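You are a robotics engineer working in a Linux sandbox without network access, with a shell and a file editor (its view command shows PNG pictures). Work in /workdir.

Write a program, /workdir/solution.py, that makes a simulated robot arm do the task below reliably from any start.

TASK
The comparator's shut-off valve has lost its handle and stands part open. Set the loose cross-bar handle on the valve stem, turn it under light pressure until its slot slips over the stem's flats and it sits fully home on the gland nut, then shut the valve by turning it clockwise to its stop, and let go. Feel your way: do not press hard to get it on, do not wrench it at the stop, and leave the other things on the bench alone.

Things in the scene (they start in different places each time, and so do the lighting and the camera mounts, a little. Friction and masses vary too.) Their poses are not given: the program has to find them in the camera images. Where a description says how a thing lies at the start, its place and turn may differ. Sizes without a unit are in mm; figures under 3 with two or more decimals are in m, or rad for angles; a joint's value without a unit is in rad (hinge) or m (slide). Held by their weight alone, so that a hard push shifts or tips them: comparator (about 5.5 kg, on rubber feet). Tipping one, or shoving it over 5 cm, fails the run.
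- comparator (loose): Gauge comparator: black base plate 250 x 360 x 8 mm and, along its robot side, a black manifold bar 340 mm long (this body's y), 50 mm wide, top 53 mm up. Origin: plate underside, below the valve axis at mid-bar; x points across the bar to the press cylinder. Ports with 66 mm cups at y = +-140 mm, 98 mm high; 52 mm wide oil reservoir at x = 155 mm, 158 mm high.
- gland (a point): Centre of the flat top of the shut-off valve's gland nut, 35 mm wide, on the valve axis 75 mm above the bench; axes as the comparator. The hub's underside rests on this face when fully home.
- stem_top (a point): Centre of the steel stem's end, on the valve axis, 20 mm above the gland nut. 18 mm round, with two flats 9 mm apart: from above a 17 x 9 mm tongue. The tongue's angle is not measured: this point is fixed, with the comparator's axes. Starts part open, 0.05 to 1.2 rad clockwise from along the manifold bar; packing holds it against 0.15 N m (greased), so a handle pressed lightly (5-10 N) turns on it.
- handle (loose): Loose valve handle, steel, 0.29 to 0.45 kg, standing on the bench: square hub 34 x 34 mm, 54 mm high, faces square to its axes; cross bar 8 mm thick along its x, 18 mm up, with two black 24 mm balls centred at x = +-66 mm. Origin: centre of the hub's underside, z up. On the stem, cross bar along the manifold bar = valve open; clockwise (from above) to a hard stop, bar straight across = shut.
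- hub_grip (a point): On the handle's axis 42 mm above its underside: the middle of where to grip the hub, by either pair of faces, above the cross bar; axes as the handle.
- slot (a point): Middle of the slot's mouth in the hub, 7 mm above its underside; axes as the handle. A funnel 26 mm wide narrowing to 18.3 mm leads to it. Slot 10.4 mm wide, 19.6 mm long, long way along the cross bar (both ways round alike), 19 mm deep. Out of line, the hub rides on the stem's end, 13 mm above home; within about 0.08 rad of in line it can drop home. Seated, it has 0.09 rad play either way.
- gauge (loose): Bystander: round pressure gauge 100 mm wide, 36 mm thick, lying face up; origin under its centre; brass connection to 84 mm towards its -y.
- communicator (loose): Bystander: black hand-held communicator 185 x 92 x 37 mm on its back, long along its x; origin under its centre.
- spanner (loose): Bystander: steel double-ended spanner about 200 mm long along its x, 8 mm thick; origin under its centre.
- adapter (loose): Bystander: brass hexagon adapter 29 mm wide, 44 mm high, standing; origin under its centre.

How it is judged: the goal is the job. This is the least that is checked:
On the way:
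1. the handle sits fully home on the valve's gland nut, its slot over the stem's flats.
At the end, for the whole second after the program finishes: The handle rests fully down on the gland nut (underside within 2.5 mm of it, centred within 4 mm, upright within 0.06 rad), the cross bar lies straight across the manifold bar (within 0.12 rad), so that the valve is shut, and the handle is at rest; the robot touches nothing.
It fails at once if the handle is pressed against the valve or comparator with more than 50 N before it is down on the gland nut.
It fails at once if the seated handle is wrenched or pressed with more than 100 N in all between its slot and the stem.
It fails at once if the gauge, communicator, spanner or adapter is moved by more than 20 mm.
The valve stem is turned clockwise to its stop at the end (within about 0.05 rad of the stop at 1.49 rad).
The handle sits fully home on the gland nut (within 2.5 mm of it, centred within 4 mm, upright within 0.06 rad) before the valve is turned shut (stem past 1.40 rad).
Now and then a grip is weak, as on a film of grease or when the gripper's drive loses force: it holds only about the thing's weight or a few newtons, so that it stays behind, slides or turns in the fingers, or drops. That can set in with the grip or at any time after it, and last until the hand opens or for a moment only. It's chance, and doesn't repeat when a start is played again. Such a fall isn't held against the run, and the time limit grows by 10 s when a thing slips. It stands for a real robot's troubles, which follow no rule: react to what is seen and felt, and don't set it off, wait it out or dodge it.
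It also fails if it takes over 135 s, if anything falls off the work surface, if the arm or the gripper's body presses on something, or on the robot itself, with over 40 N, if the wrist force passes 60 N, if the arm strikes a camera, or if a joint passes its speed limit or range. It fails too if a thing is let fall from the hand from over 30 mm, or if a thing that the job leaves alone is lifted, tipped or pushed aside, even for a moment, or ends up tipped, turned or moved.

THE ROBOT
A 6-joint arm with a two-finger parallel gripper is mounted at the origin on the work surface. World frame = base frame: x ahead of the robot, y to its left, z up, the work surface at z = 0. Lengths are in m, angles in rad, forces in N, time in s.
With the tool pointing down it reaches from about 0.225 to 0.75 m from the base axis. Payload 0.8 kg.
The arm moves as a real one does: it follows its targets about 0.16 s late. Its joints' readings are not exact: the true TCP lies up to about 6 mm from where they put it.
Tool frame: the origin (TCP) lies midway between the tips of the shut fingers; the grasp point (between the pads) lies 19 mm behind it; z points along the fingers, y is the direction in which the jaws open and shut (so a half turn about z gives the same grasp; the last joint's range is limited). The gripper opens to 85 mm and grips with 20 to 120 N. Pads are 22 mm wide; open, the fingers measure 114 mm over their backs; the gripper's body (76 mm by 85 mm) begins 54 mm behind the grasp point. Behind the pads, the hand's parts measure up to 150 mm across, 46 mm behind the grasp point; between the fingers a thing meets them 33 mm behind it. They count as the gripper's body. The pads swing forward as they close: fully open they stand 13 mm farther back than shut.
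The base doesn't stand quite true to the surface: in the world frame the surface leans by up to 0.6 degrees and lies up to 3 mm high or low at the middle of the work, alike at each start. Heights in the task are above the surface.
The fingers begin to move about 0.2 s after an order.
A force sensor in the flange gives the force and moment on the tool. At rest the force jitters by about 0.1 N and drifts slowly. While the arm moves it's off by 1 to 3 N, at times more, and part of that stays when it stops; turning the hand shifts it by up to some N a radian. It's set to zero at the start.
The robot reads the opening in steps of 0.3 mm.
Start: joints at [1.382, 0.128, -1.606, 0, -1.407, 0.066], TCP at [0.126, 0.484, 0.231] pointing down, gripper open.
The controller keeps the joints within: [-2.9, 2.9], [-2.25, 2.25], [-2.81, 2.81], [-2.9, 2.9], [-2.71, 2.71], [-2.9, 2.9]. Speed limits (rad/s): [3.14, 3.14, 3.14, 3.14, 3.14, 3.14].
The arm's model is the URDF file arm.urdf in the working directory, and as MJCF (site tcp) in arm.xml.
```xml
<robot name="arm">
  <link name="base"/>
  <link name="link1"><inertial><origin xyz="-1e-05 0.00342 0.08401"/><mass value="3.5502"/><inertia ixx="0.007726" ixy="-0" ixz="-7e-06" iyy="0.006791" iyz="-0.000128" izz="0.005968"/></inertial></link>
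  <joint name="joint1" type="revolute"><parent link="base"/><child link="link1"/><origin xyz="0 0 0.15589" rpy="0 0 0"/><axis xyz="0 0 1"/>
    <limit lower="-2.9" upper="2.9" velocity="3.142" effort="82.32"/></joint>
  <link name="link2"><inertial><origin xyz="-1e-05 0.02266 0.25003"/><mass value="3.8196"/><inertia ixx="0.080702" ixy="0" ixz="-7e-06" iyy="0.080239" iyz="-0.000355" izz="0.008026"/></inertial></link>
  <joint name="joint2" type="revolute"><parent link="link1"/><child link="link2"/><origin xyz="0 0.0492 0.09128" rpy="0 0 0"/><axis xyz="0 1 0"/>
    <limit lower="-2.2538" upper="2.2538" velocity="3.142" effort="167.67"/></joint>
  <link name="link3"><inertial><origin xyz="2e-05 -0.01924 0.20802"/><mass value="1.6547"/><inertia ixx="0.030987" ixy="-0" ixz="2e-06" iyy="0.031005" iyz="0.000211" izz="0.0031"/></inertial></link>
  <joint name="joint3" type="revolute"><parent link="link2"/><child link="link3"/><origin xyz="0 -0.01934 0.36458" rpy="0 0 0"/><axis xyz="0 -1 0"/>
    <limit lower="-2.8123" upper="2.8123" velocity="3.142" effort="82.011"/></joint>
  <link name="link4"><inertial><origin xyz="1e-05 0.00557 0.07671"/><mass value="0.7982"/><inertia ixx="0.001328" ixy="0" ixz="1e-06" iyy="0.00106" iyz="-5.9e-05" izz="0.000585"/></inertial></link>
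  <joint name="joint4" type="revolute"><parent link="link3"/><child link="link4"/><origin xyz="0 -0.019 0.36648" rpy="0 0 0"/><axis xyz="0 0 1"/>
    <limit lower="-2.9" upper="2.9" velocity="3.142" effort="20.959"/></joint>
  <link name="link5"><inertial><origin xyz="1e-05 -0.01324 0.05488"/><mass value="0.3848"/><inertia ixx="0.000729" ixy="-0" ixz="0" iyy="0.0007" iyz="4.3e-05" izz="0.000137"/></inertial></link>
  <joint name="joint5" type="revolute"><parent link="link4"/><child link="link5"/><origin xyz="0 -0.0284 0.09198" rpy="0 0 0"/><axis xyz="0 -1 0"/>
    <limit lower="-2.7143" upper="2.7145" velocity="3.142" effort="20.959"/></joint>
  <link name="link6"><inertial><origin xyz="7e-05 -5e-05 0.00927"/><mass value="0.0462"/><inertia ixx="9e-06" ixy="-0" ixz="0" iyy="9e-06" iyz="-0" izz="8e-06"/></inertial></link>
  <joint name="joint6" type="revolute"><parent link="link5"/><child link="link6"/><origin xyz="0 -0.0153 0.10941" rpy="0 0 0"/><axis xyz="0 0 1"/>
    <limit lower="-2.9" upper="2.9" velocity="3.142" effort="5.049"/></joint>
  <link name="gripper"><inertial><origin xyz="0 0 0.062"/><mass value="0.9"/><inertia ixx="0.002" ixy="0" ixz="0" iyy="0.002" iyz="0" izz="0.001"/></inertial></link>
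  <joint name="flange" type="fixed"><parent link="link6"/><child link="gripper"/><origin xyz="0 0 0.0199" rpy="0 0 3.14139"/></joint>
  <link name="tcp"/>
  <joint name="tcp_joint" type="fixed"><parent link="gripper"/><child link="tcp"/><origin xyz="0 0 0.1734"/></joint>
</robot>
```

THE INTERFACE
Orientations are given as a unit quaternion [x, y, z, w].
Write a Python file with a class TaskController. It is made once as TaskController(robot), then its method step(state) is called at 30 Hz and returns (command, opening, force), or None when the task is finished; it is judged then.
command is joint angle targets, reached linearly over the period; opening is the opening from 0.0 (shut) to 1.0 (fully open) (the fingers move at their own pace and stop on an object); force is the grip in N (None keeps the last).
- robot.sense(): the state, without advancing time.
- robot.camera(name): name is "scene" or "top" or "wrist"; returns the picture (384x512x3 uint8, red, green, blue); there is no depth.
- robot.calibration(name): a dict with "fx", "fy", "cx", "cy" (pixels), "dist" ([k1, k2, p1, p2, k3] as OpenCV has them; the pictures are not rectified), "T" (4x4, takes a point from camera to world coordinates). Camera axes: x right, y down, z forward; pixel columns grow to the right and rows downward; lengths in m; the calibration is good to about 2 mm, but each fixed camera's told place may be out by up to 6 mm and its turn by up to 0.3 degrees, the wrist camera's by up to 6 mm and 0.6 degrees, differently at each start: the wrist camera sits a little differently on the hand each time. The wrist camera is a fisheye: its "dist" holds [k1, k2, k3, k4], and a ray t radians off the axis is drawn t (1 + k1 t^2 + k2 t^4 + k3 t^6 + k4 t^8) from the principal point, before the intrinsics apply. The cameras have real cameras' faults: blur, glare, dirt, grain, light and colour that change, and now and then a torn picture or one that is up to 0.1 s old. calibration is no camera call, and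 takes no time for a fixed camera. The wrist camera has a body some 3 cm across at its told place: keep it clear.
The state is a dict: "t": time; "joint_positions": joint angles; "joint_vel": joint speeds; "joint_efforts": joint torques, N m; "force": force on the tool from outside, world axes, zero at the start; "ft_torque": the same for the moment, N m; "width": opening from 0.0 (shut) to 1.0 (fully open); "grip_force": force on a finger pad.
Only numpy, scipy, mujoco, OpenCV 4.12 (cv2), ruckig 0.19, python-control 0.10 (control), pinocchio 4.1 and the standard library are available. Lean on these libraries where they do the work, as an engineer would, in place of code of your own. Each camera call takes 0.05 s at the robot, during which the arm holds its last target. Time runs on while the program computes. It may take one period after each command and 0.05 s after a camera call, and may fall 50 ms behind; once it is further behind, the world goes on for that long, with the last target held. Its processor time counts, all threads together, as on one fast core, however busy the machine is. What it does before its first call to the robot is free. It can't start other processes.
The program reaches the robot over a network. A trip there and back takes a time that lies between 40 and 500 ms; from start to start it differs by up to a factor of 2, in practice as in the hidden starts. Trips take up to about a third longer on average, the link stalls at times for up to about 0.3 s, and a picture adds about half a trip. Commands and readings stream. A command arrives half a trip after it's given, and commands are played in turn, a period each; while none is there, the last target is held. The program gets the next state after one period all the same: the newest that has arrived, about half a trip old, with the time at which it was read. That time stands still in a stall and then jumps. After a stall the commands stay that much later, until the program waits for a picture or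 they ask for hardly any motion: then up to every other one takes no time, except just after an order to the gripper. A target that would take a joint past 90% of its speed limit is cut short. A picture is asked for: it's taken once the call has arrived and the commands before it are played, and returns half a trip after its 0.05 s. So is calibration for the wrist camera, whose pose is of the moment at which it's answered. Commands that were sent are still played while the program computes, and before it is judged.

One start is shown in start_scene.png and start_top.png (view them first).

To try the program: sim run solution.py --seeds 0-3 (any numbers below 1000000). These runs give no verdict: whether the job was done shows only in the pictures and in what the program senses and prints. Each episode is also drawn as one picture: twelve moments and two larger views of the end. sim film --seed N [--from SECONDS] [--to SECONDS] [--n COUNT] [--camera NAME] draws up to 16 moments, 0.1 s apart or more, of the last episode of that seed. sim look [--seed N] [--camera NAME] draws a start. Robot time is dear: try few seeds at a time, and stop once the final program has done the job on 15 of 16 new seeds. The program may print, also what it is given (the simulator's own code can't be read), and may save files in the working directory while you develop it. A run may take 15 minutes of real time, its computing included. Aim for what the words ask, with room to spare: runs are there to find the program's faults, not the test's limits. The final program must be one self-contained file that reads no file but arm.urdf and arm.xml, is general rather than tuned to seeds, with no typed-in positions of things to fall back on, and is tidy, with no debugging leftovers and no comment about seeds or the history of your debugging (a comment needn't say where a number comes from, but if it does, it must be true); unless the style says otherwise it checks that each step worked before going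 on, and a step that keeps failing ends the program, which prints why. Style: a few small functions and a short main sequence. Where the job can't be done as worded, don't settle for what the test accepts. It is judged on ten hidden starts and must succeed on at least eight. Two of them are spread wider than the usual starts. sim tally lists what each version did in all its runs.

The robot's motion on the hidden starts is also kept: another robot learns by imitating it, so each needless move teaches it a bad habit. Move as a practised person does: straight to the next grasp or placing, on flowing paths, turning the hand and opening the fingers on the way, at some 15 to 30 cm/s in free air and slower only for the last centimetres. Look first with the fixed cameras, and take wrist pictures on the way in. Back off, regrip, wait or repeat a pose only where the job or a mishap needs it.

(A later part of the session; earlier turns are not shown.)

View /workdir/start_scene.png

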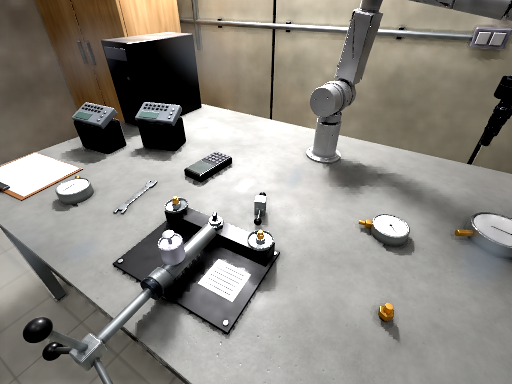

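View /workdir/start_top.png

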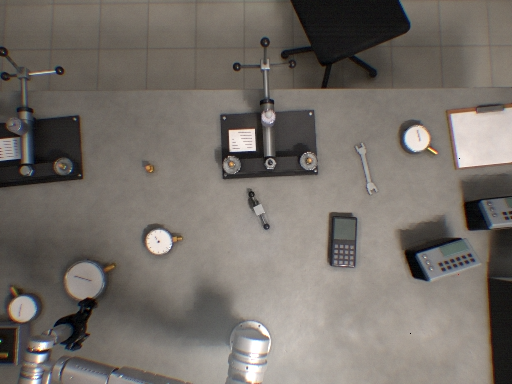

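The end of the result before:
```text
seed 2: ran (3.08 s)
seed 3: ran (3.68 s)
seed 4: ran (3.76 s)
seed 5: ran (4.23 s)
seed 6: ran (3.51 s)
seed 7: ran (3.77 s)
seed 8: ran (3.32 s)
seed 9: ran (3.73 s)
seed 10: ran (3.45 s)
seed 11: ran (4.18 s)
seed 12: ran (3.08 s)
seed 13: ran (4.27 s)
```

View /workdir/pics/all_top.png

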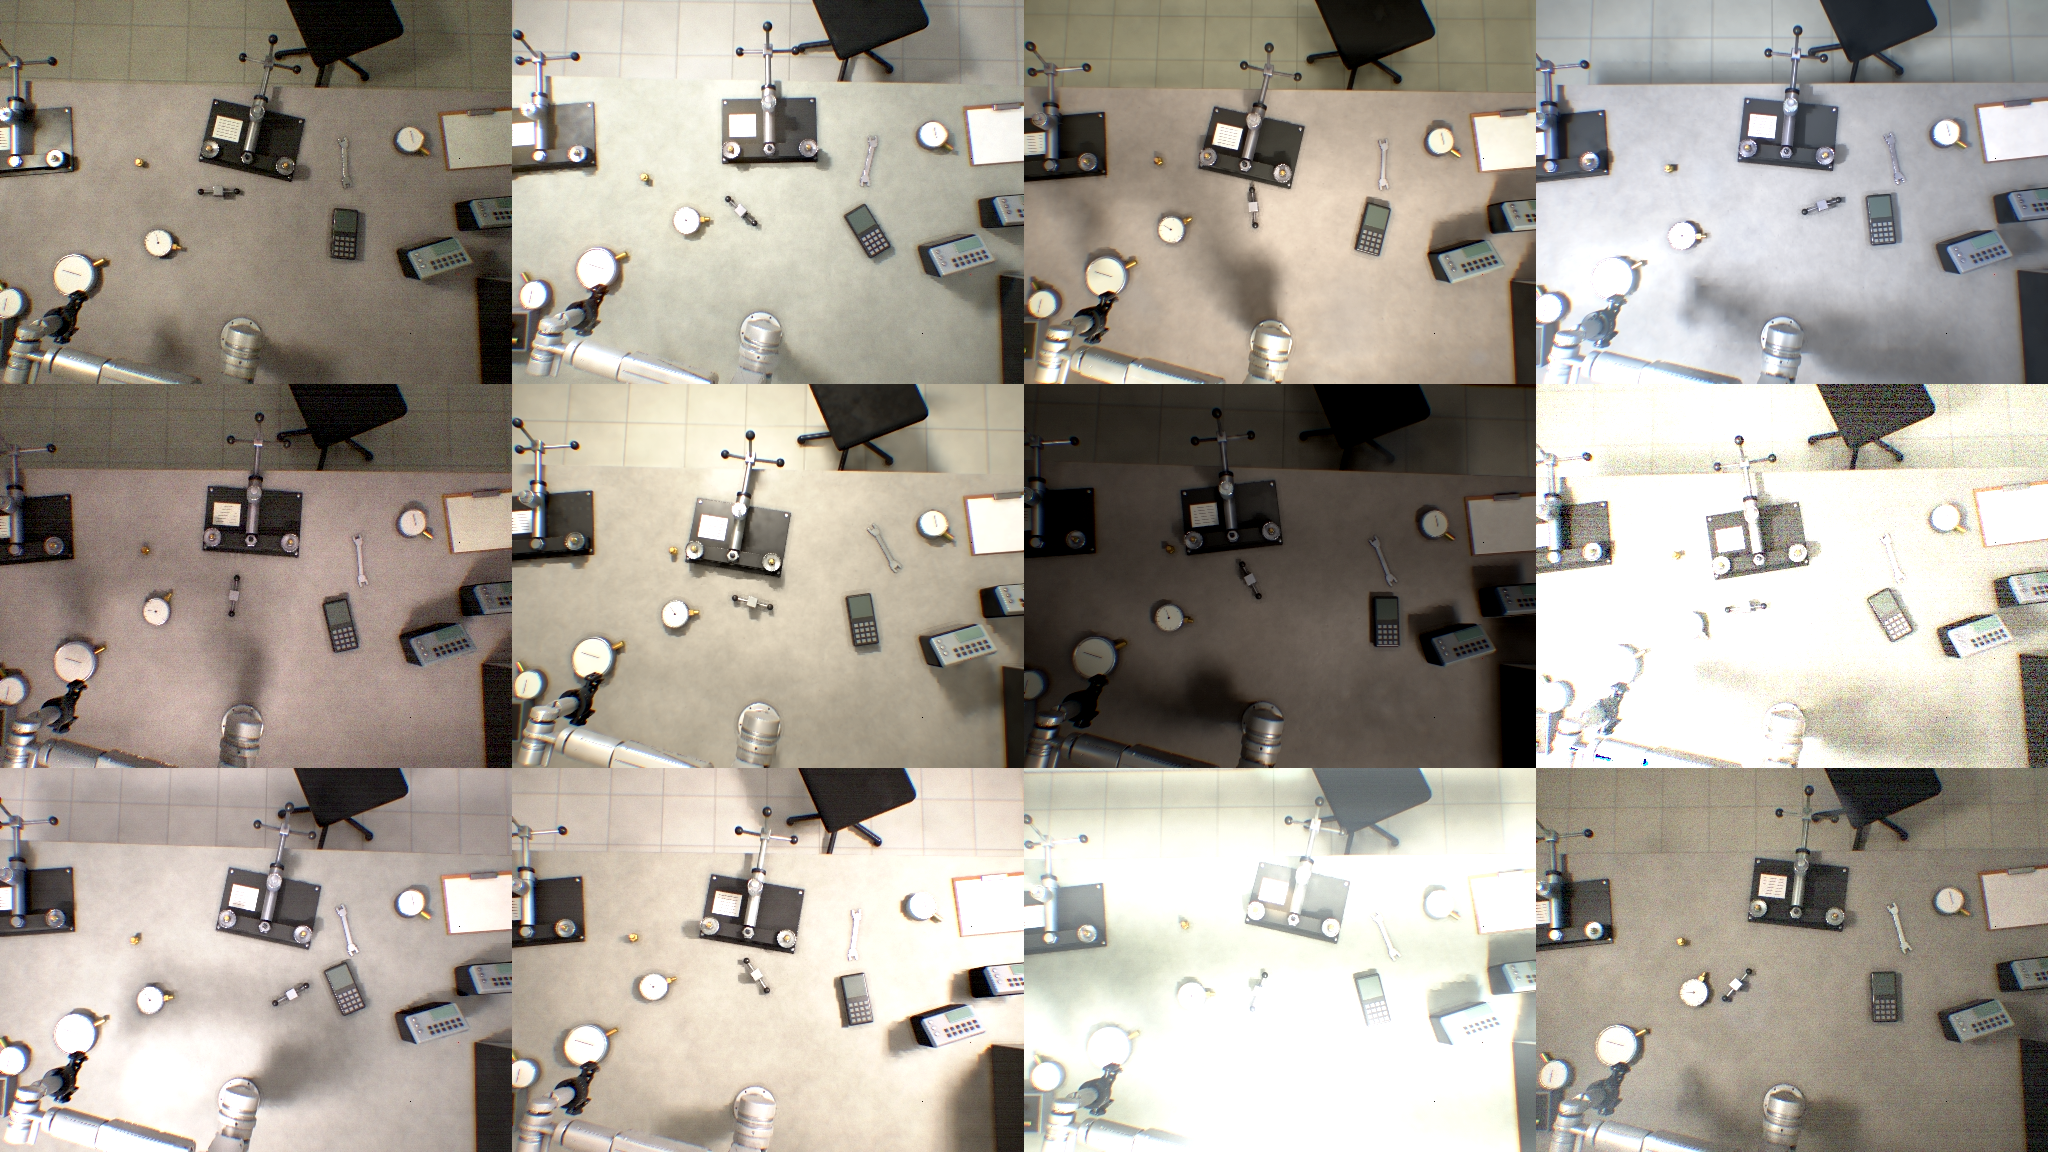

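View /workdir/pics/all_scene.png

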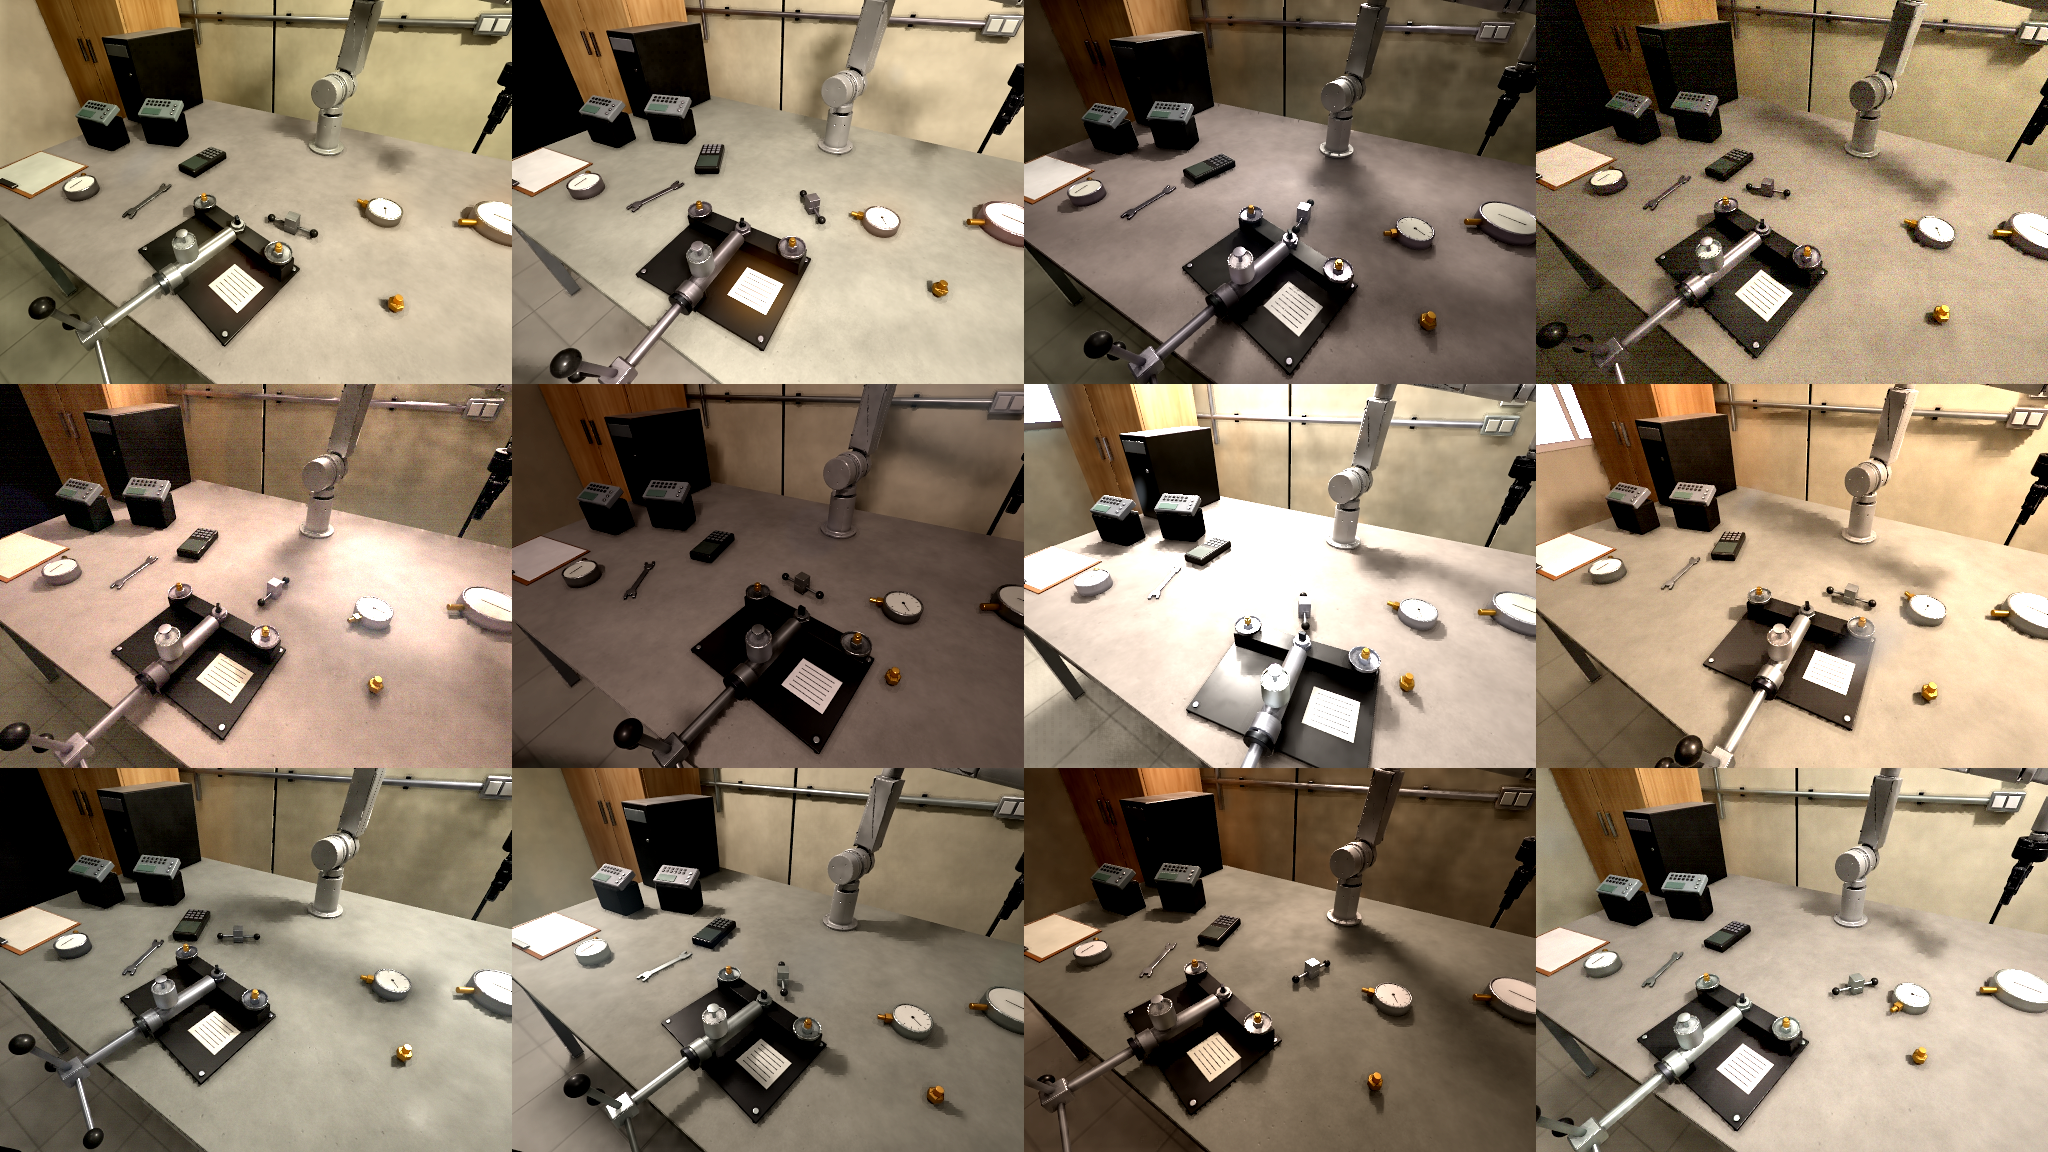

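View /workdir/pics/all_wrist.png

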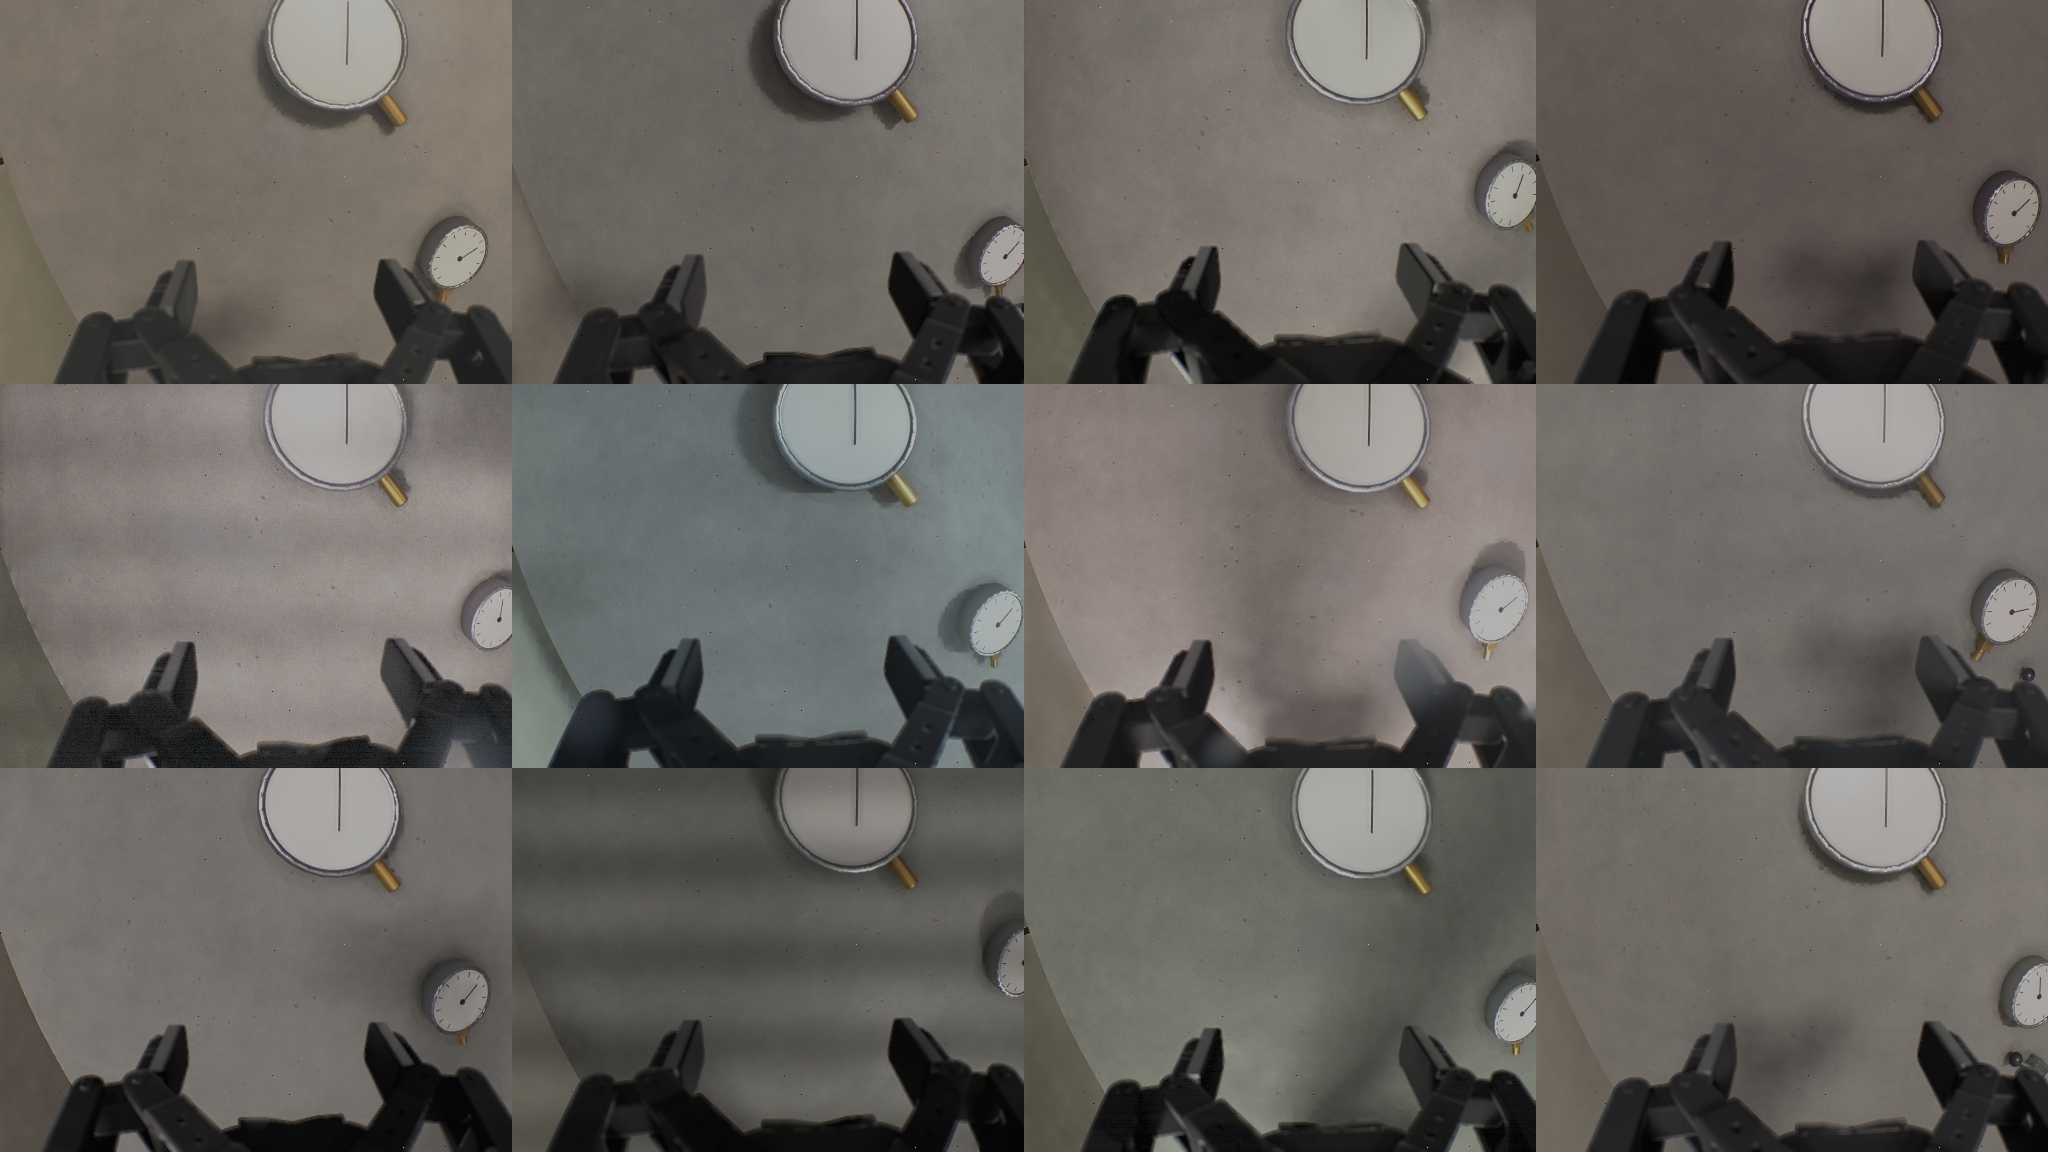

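```bash
cd /workdir; cat > dev/vis.py <<'E'
import cv2, numpy as np
cv2.setNumThreads(1)
def rot_z(a):
    c,s=np.cos(a),np.sin(a); return np.array([[c,-s,0],[s,c,0],[0,0,1.]])
class View:
    def __init__(s,img,cal,T,fisheye=False):
        s.img,s.cal,s.T,s.fisheye=img,cal,T,fisheye
        s.gray=np.log(cv2.GaussianBlur(img.astype(np.float32).mean(2),(0,0),.7)+12)
    def project(s,P):
        p=(P-s.T[:3,3])@s.T[:3,:3]; k=s.cal['dist']
        r=np.hypot(p[...,0],p[...,1])+1e-9
        t=np.arctan2(r,p[...,2]) if s.fisheye else r/np.maximum(p[...,2],1e-3)
        g=t*(1+k[0]*t**2+k[1]*t**4)/r
        return p[...,:2]*g[...,None]*[s.cal['fx'],s.cal['fy']]+[s.cal['cx'],s.cal['cy']]
    def sample(s,uv):
        return cv2.remap(s.gray,uv.astype(np.float32),None,cv2.INTER_LINEAR,borderMode=cv2.BORDER_REPLICATE)
CELL=.004
GRID=np.stack(np.meshgrid(np.arange(.1,1.05,CELL),np.arange(-.7,.7,CELL),indexing='ij'),-1)
REACH=(np.linalg.norm(GRID,axis=-1)>.2)&(np.linalg.norm(GRID,axis=-1)<.76)
def plan(v,z):
    return v.sample(v.project(np.dstack([GRID,np.full(GRID.shape[:2],z)])))
def find_comparator(views):
    flat=0
    for v in views:
        p=plan(v,.008); p=p-cv2.GaussianBlur(p,(0,0),25); flat=flat+np.clip(p/p[REACH].std(),-2,2)
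    ax=np.arange(-75,76)*CELL; cells=np.stack(np.meshgrid(ax,ax,indexing='ij'),-1)
    best=(-np.inf,)
    for yaw in np.arange(-1.2,1.21,.06):
        x,y=np.moveaxis(cells@rot_z(yaw)[:2,:2],-1,0)
        out=np.maximum(abs(x-.09)-.125,abs(y)-.18)
        dark=(out<0)&(out>-.025); light=(out>0)&(out<.025)
        k=light/light.sum()-dark/dark.sum()
        sc=cv2.filter2D(flat,-1,k.astype(np.float32))*REACH
        i=np.unravel_index(sc.argmax(),sc.shape)
        best=max(best,(sc[i],*GRID[i],yaw))
    return best
def find_handle(views,comp):
    blob=0
    for v in views:
        p=cv2.GaussianBlur(plan(v,.018),(0,0),1.2)
        b=cv2.morphologyEx(p,cv2.MORPH_BLACKHAT,cv2.getStructuringElement(cv2.MORPH_ELLIPSE,(13,13)))
        b=cv2.GaussianBlur(b,(0,0),1.2)
        x,y=np.moveaxis((GRID-comp[:2])@rot_z(comp[2])[:2,:2],-1,0)
        free=np.maximum(abs(x-.09)-.125,abs(y)-.18)>0
        b=b*free
        b=b/np.percentile(b[REACH],99.9)
        blob=blob+cv2.GaussianBlur(cv2.dilate(np.minimum(b,1.3),np.ones((3,3))),(0,0),1)
    best=(-np.inf,)
    for yaw in np.arange(0,np.pi,.06):
        d=.066/CELL*np.array([np.sin(yaw),np.cos(yaw)])
        a,b=[cv2.warpAffine(blob,np.array([[1,0,s*d[0]],[0,1,s*d[1]]]),blob.shape[::-1]) for s in(1,-1)]
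        sc=np.sqrt(a*b)*REACH
        i=np.unravel_index(sc.argmax(),sc.shape)
        best=max(best,(sc[i],*GRID[i],yaw))
    return best,blob
E
cat > dev/v2.py <<'E'
import sys; sys.path.insert(0,'dev')
from vis import *
import pickle,glob,os,time
fs=sorted(glob.glob('data/p0_*'),key=os.path.getmtime)
ims=[];bl=[]
for f in fs:
    d=pickle.load(open(f,'rb')); vs=[View(d[c],d[c+'_cal'],d[c+'_cal']['T']) for c in('top','scene')]
    t=time.time(); c=find_comparator(vs); t1=time.time(); h,blob=find_handle(vs,np.array(c[1:])); print(np.round(c,3),np.round(h,3),t1-t,time.time()-t1)
    im=d['top'].copy()
    P=np.array([[-.035,-.18,.008],[.215,-.18,.008],[.215,.18,.008],[-.035,.18,.008]])@rot_z(c[3]).T+[c[1],c[2],0]
    cv2.polylines(im,[vs[0].project(P).round().astype(np.int32)],True,(255,0,0))
    for s in(1,-1): cv2.circle(im,tuple(vs[0].project(np.array([s*.066,0,.018])@rot_z(h[3]).T+[h[1],h[2],0]).round().astype(int).tolist()),6,(255,0,0))
    ims.append(np.hstack([im[60:298,130:370],cv2.cvtColor(np.clip(blob[::-1,::-1]*100,0,255).astype('uint8'),cv2.COLOR_GRAY2BGR)]))
ims+= [ims[0]*0]*(15-len(ims))
cv2.imwrite('pics/a.png',np.vstack([np.hstack(ims[i:i+3]) for i in range(0,15,3)])[...,::-1])
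E
python3 dev/v2.py
```

View /workdir/pics/a.png

```text
[2.53  0.652 0.076 0.24 ] [ 1.439  0.44  -0.012  0.12 ] 0.5161023139953613 0.2579784393310547
[ 3.406  0.672 -0.084 -0.24 ] [1.473 0.428 0.02  2.34 ] 0.5356340408325195 0.19493889808654785
[ 3.383  0.652 -0.008 -0.18 ] [1.753 0.536 0.096 1.62 ] 0.5591213703155518 0.19900941848754883
[ 3.123  0.66  -0.02   0.06 ] [1.838 0.444 0.08  0.84 ] 0.5812029838562012 0.18653512001037598
[ 2.805  0.624  0.108 -0.24 ] [1.439 0.476 0.076 0.12 ] 0.5251243114471436 0.19277501106262207
[ 3.318  0.656 -0.02  -0.12 ] [ 1.947  0.476 -0.152  1.92 ] 0.546393632888794 0.20034575462341309
[ 3.245  0.656 -0.024 -0.06 ] [1.645 0.468 0.036 3.   ] 0.69179368019104 0.23630976676940918
[ 2.77   0.584  0.108 -0.12 ] [1.904 0.428 0.036 1.32 ] 0.5486223697662354 0.195786714553833
[1.997 0.664 0.12  0.18 ] [ 1.963  0.372 -0.396  0.06 ] 0.5445888042449951 0.17326140403747559
[3.045 0.596 0.08  0.12 ] [1.416 0.428 0.136 1.68 ] 0.49263858795166016 0.17694711685180664
[ 3.036  0.624 -0.072 -0.18 ] [ 1.498  0.392 -0.172  2.1  ] 0.5265419483184814 0.19686007499694824
[ 3.137  0.62   0.036 -0.18 ] [ 1.437  0.4   -0.32   0.18 ] 0.5442802906036377 0.21177005767822266
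[ 2.613  0.668 -0.068 -0.24 ] [1.543 0.42  0.06  2.76 ] 0.5902299880981445 0.24365019798278809
[ 3.167  0.692 -0.048 -0.12 ] [1.718 0.44  0.172 2.4  ] 0.551116943359375 0.20655345916748047
```

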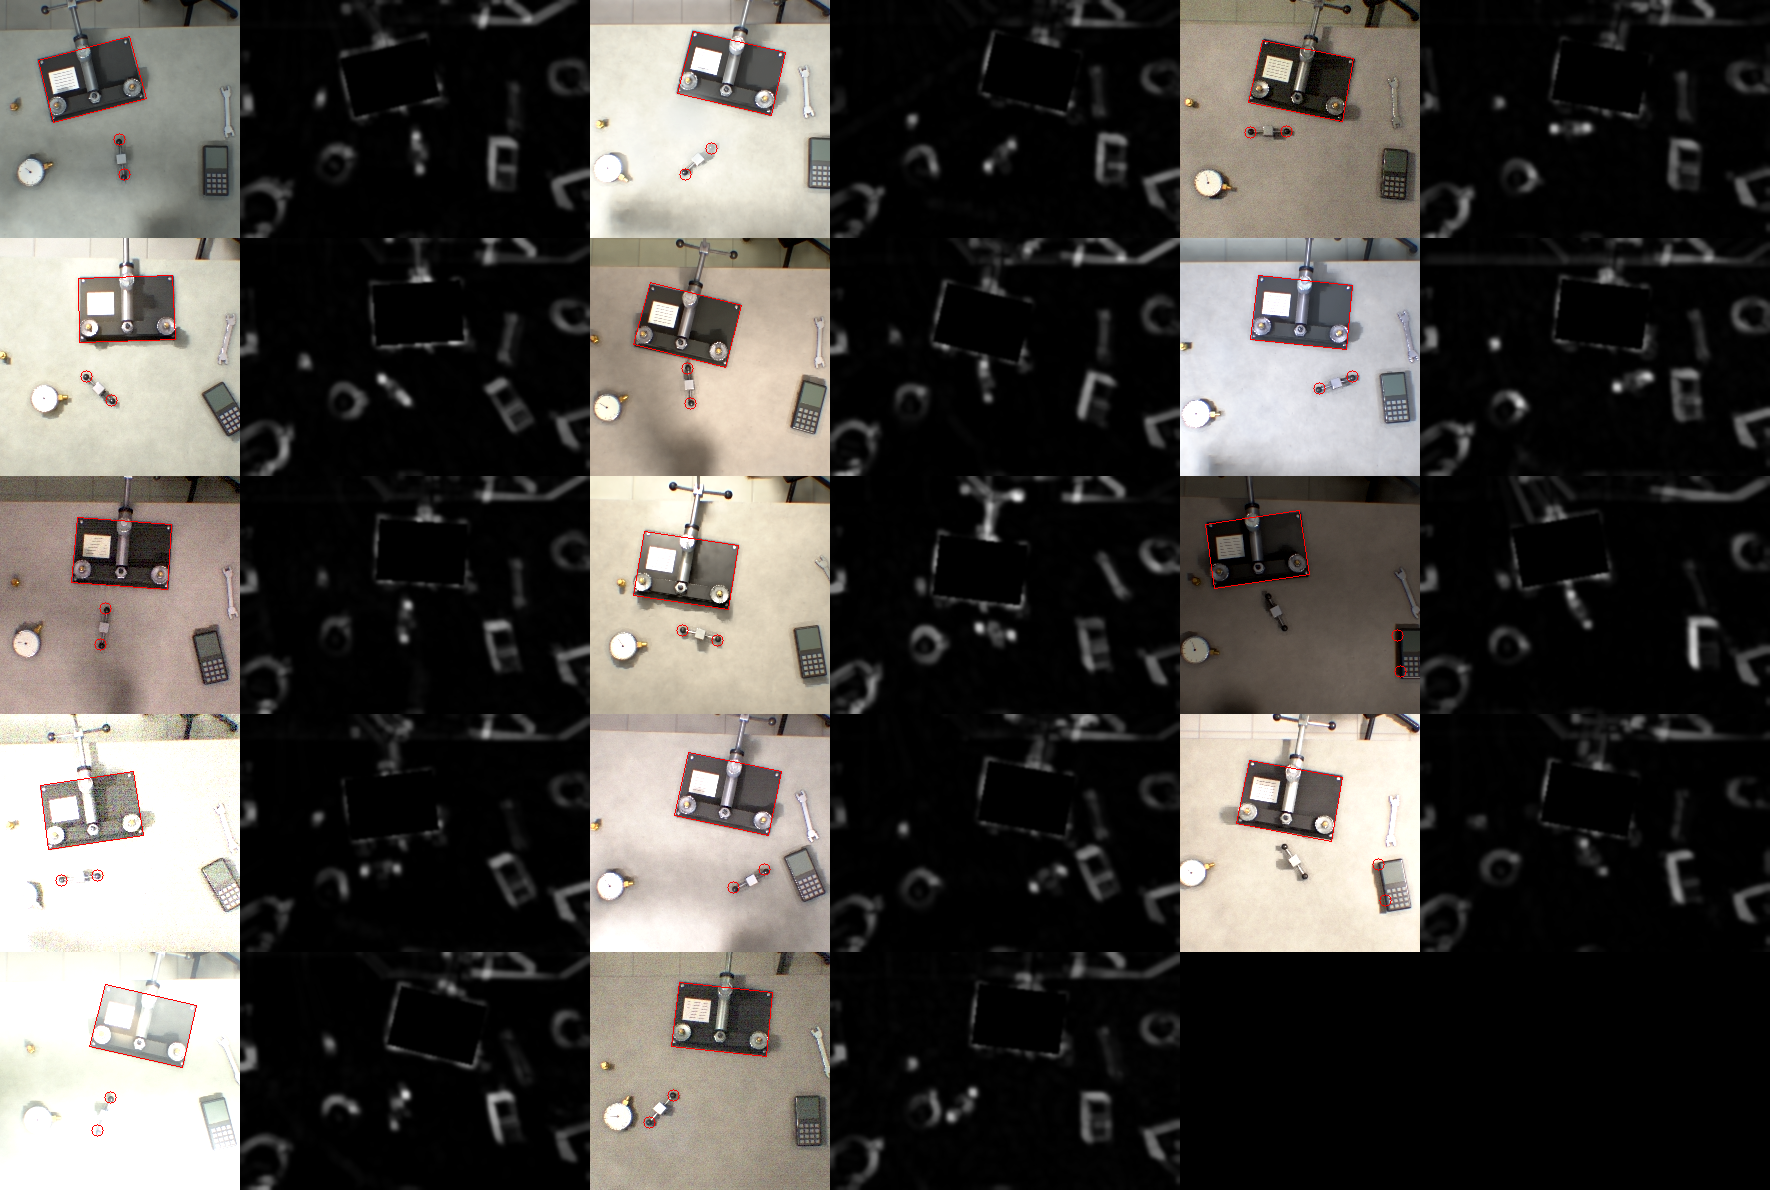

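```bash
cd /workdir; python3 - <<'E'
s=open('dev/vis.py').read()
i=s.index('def find_handle')
s=s[:i]+'''
def shifted(a,d):
    return cv2.warpAffine(a,np.array([[1,0,d[1]/CELL],[0,1,d[0]/CELL]]),a.shape[::-1],borderMode=cv2.BORDER_REPLICATE)
def find_handle(views,comp):
    blob=0
    x,y=np.moveaxis((GRID-comp[:2])@rot_z(comp[2])[:2,:2],-1,0)
    free=np.maximum(abs(x-.09)-.125,abs(y)-.18)>0
    for v in views:
        p=cv2.GaussianBlur(plan(v,.018),(0,0),1.2)
        ring=np.sort([shifted(p,.022*rot_z(a)[:2,0]) for a in np.arange(12)*np.pi/6],0)
        b=np.maximum(ring[1:4].mean(0)-p,0)*free
        b=b/np.percentile(b[REACH],99.9)
        blob=blob+cv2.GaussianBlur(cv2.dilate(np.minimum(b,1.5),np.ones((3,3))),(0,0),1)
    best=[]
    for yaw in np.arange(0,np.pi,.06):
        d=.066*rot_z(yaw)[:2,0]
        sc=np.sqrt(shifted(blob,d)*shifted(blob,-d))*REACH
        for _ in range(2):
          i=np.unravel_index(sc.argmax(),sc.shape)
          best.append((sc[i],*GRID[i],yaw)); sc[np.linalg.norm(GRID-GRID[i],axis=-1)<.03]=0
    best.sort(reverse=True)
    print('2nd',np.round([b for b in best if np.hypot(b[1]-best[0][1],b[2]-best[0][2])>.03][0],2))
    return best[0],blob
'''
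open('dev/vis.py','w').write(s)
E
python3 dev/v2.py
```

View /workdir/pics/a.png

```text
2nd [1.72 0.56 0.02 0.42]
[2.53  0.652 0.076 0.24 ] [ 2.712  0.436 -0.012  0.12 ] 0.5989861488342285 0.8651936054229736
2nd [1.51 0.52 0.34 0.36]
[ 3.406  0.672 -0.084 -0.24 ] [2.135 0.428 0.016 2.28 ] 0.589428186416626 0.7860980033874512
2nd [1.34 0.57 0.01 2.1 ]
[ 3.383  0.652 -0.008 -0.18 ] [2.853 0.536 0.096 1.62 ] 0.553617000579834 0.8412868976593018
2nd [1.46 0.46 0.18 2.1 ]
[ 3.123  0.66  -0.02   0.06 ] [2.716 0.44  0.08  0.84 ] 0.5644900798797607 0.7571208477020264
2nd [1.61 0.21 0.57 2.64]
[ 2.805  0.624  0.108 -0.24 ] [2.691 0.476 0.076 0.12 ] 0.5268223285675049 0.7921996116638184
2nd [ 1.38  0.5  -0.28  1.62]
[ 3.318  0.656 -0.02  -0.12 ] [ 2.61   0.476 -0.152  1.92 ] 0.557086706161499 0.8144011497497559
2nd [ 1.48  0.57 -0.02  2.28]
[ 3.245  0.656 -0.024 -0.06 ] [2.895 0.464 0.032 3.   ] 0.5571069717407227 0.8244268894195557
2nd [1.28 0.19 0.54 2.64]
[ 2.77   0.584  0.108 -0.12 ] [2.92  0.428 0.036 1.32 ] 0.5520765781402588 0.8040821552276611
2nd [ 1.48  0.37 -0.4   0.06]
[1.997 0.664 0.12  0.18 ] [2.779 0.516 0.06  0.48 ] 0.5638341903686523 0.8184685707092285
2nd [1.61 0.38 0.24 2.34]
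[3.045 0.596 0.08  0.12 ] [2.886 0.428 0.136 1.62 ] 0.5698955059051514 0.7742049694061279
2nd [ 1.27  0.46 -0.29  2.16]
[ 3.036  0.624 -0.072 -0.18 ] [ 2.495  0.388 -0.176  2.16 ] 0.5293240547180176 0.7775533199310303
2nd [ 1.26  0.38 -0.32  0.18]
[ 3.137  0.62   0.036 -0.18 ] [2.823 0.476 0.004 0.6  ] 0.5157487392425537 0.7979776859283447
2nd [ 1.33  0.36 -0.32  0.24]
[ 2.613  0.668 -0.068 -0.24 ] [2.493 0.416 0.056 2.76 ] 0.5486860275268555 0.7733039855957031
2nd [1.49 0.43 0.25 0.66]
[ 3.167  0.692 -0.048 -0.12 ] [2.895 0.44  0.168 2.4  ] 0.568648099899292 0.7901363372802734
```

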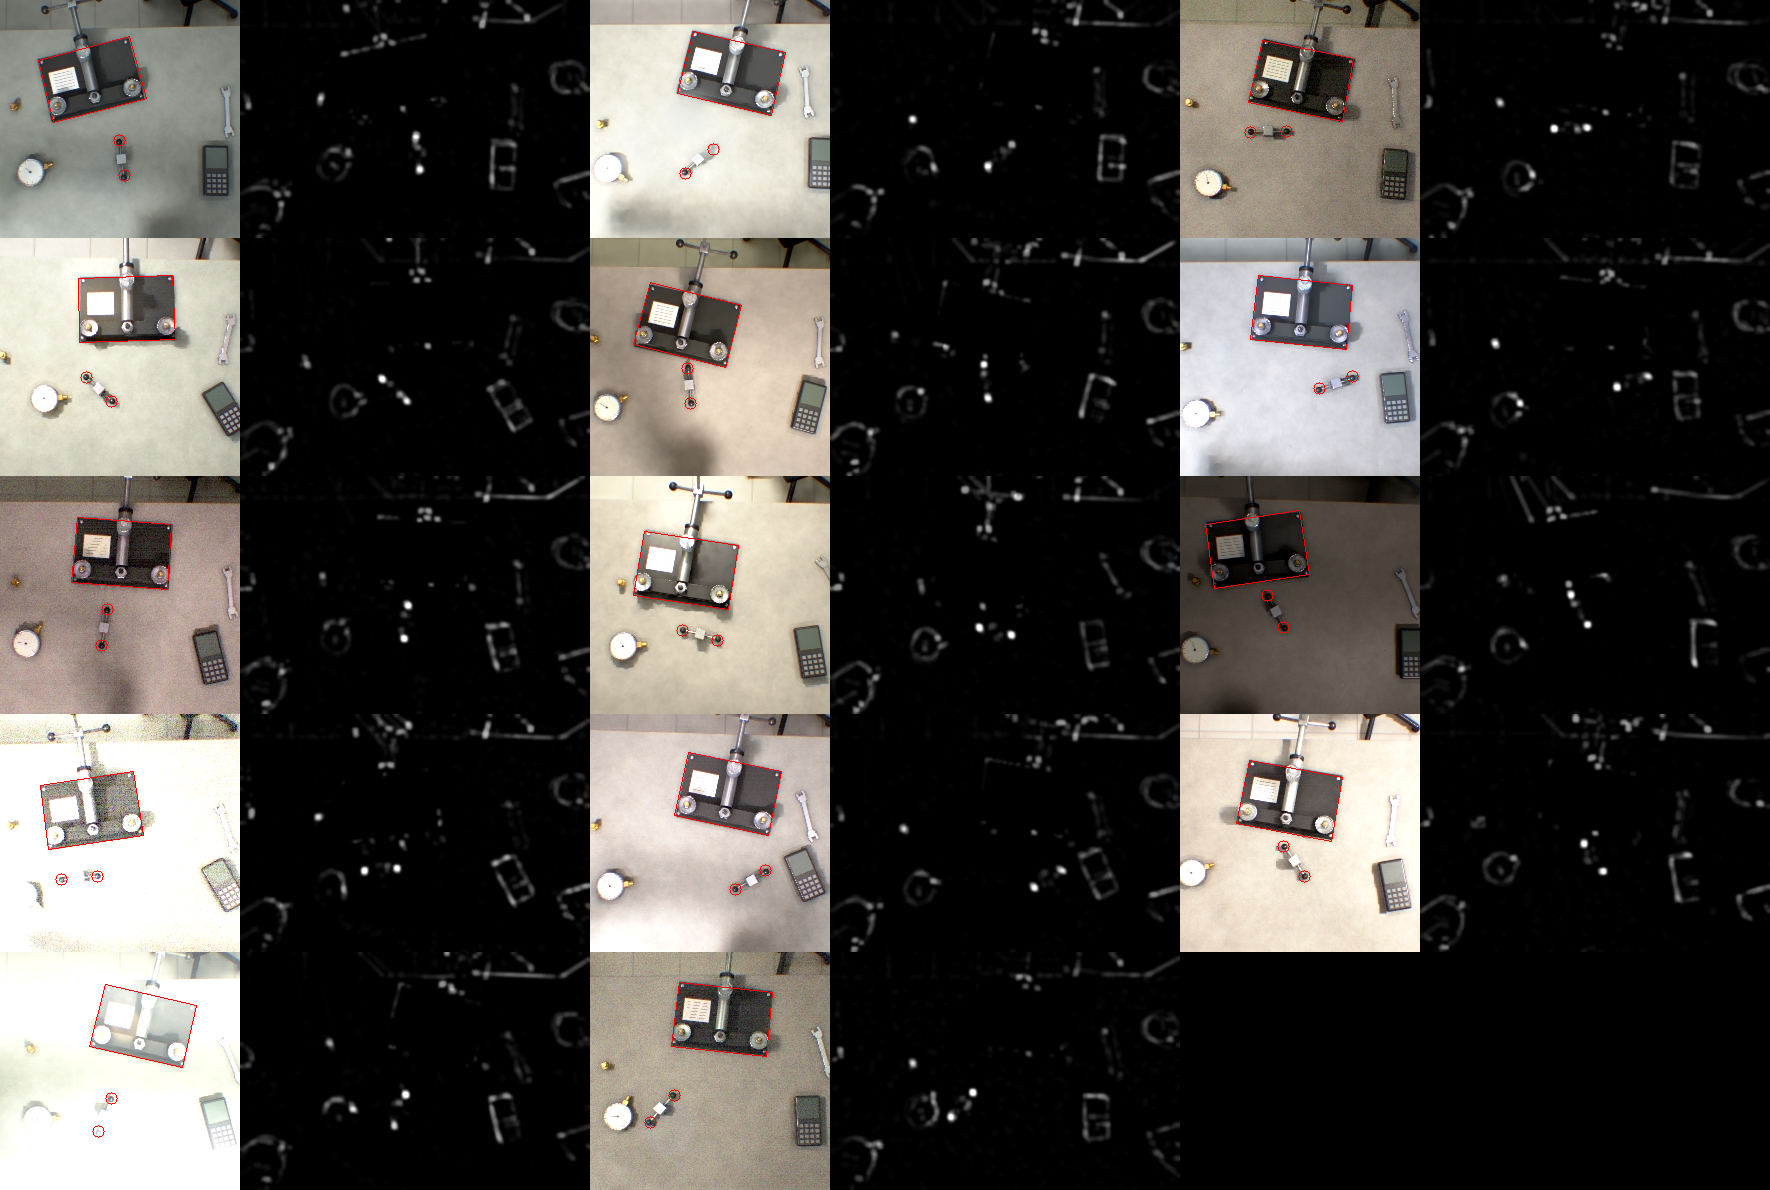

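```bash
cd /workdir; cat dev/vis.py > dev/probe1.py; cat >> dev/probe1.py <<'E'
import mujoco,pickle
from scipy.spatial.transform import Rotation as Ro
M=mujoco.MjModel.from_xml_path('arm.xml'); D=mujoco.MjData(M)
def fk(q):
    D.qpos[:]=q; mujoco.mj_kinematics(M,D); T=np.eye(4);T[:3,:3]=D.site_xmat[0].reshape(3,3);T[:3,3]=D.site_xpos[0]; return T
def ik(x,q):
    R=rot_z(x[3])@np.diag([1,-1,-1.]); J=np.zeros((6,6))
    for _ in range(4):
        T=fk(q); mujoco.mj_comPos(M,D); mujoco.mj_jacSite(M,D,J[:3],J[3:],0)
        q=q+np.linalg.solve(J,np.r_[x[:3]-T[:3,3],Ro.from_matrix(R@T[:3,:3].T).as_rotvec()])
    return q
class TaskController:
    def __init__(s,r):
        s.r=r; s.st=r.sense(); s.q=s.st['joint_positions']; T=fk(s.q); s.x=np.r_[T[:3,3],np.arctan2(T[1,0],T[0,0])]; s.op=1.; s.f=40; s.g=s.run(); s.log=[]; s.pics=[]; s.tag=''
    def step(s,st):
        s.st=st
        try: next(s.g)
        except StopIteration:
            pickle.dump((s.log,s.pics),open('/workdir/data/p1_%d.pkl'%s.id,'wb')); return None
        s.q=ik(s.x,s.q); s.log.append((s.tag,s.x.copy(),s.q.copy(),st)); return s.q,s.op,s.f
    def move(s,x,T):
        a=s.x.copy()
        for u in np.linspace(0,1,int(T*30)+1)[1:]:
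            s.x=a+(np.array(x)-a)*(10*u**3-15*u**4+6*u**5); yield
    def wait(s,T):
        for _ in range(int(T*30)): yield
    def pic(s):
        yield from s.wait(.3)
        im=s.r.camera('wrist'); st=s.r.sense(); cal=s.r.calibration('wrist'); s.pics.append((im,cal,st,s.x.copy()))
    def run(s):
        vs=[]
        for c in('top','scene'):
            k=s.r.calibration(c); vs.append(View(s.r.camera(c),k,k['T']))
        c=np.array(find_comparator(vs)[1:]); h=np.array(find_handle(vs,c)[0][1:]); print(c,h); s.id=int(h[2]*100)
        yaw=h[2]%np.pi-np.pi/2
        yield from s.move([h[0],h[1],.12,yaw],2.5); yield from s.pic()
        yield from s.move([h[0],h[1],.08,yaw],.6); yield from s.pic()
        yield from s.move([h[0],h[1],.032,yaw],.8)
        s.tag='close'; s.op=0; yield from s.wait(1.5); yield from s.pic()
        s.tag='lift'
        yield from s.move([h[0],h[1],.15,yaw],1.); yield from s.pic()
        for back,z in((.06,.15),(.03,.15),(0,.15),(0,.18)):
            yield from s.move([*(c[:2]-back*rot_z(c[2])[:2,0]),z,c[2]],1.2); yield from s.pic()
        yield from s.move([h[0],h[1],.15,yaw],1.2)
        yield from s.move([h[0],h[1],.035,yaw],1.); yield from s.wait(1)
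        s.tag='press'; f0=s.st['force']
        while s.st['force'][2]-f0[2]<12 and s.x[2]>.025:
            s.x[2]-=.001/30; yield
        s.tag='hold'; yield from s.wait(1.5)
        s.tag='side'; yield from s.move(s.x+[.002,0,0,0],1.5); yield from s.wait(.5)
        s.tag='twist'; yield from s.move(s.x+[0,0,0,-.1],1.5); yield from s.wait(.5)
        s.tag='open'; s.op=1; yield from s.wait(1.5)
E
sim run dev/probe1.py --seeds 2; ls data pics
```

```text
seed 2: ran (37.09 s, 0.2 s of it while the program computed)
  peaks (forces smoothed over 0.04 s; joint_speed as a share of its limit): {'wrist_N': 13.79, 'joint_speed': 0.3}
  printed:
    2nd [1.34 0.57 0.01 2.1 ]
    [ 0.652 -0.008 -0.18 ] [0.536 0.096 1.62 ]
seed 2 drawn, picture: /workdir/pics/film_15_2.png
1 run
data:
p0_101661912.pkl
p0_103186626.pkl
p0_104676652.pkl
p0_110487413.pkl
p0_113297705.pkl
p0_133500845.pkl
p0_135731640.pkl
p0_30342595.pkl
p0_65781601.pkl
p0_68974705.pkl
p0_72758423.pkl
p0_77770116.pkl
p0_83582789.pkl
p0_98643638.pkl
p1_162.pkl

pics:
a.png
all_scene.png
all_top.png
all_wrist.png
film_15_2.png
look_1.png
look_2.png
look_3.png
look_4.png
```

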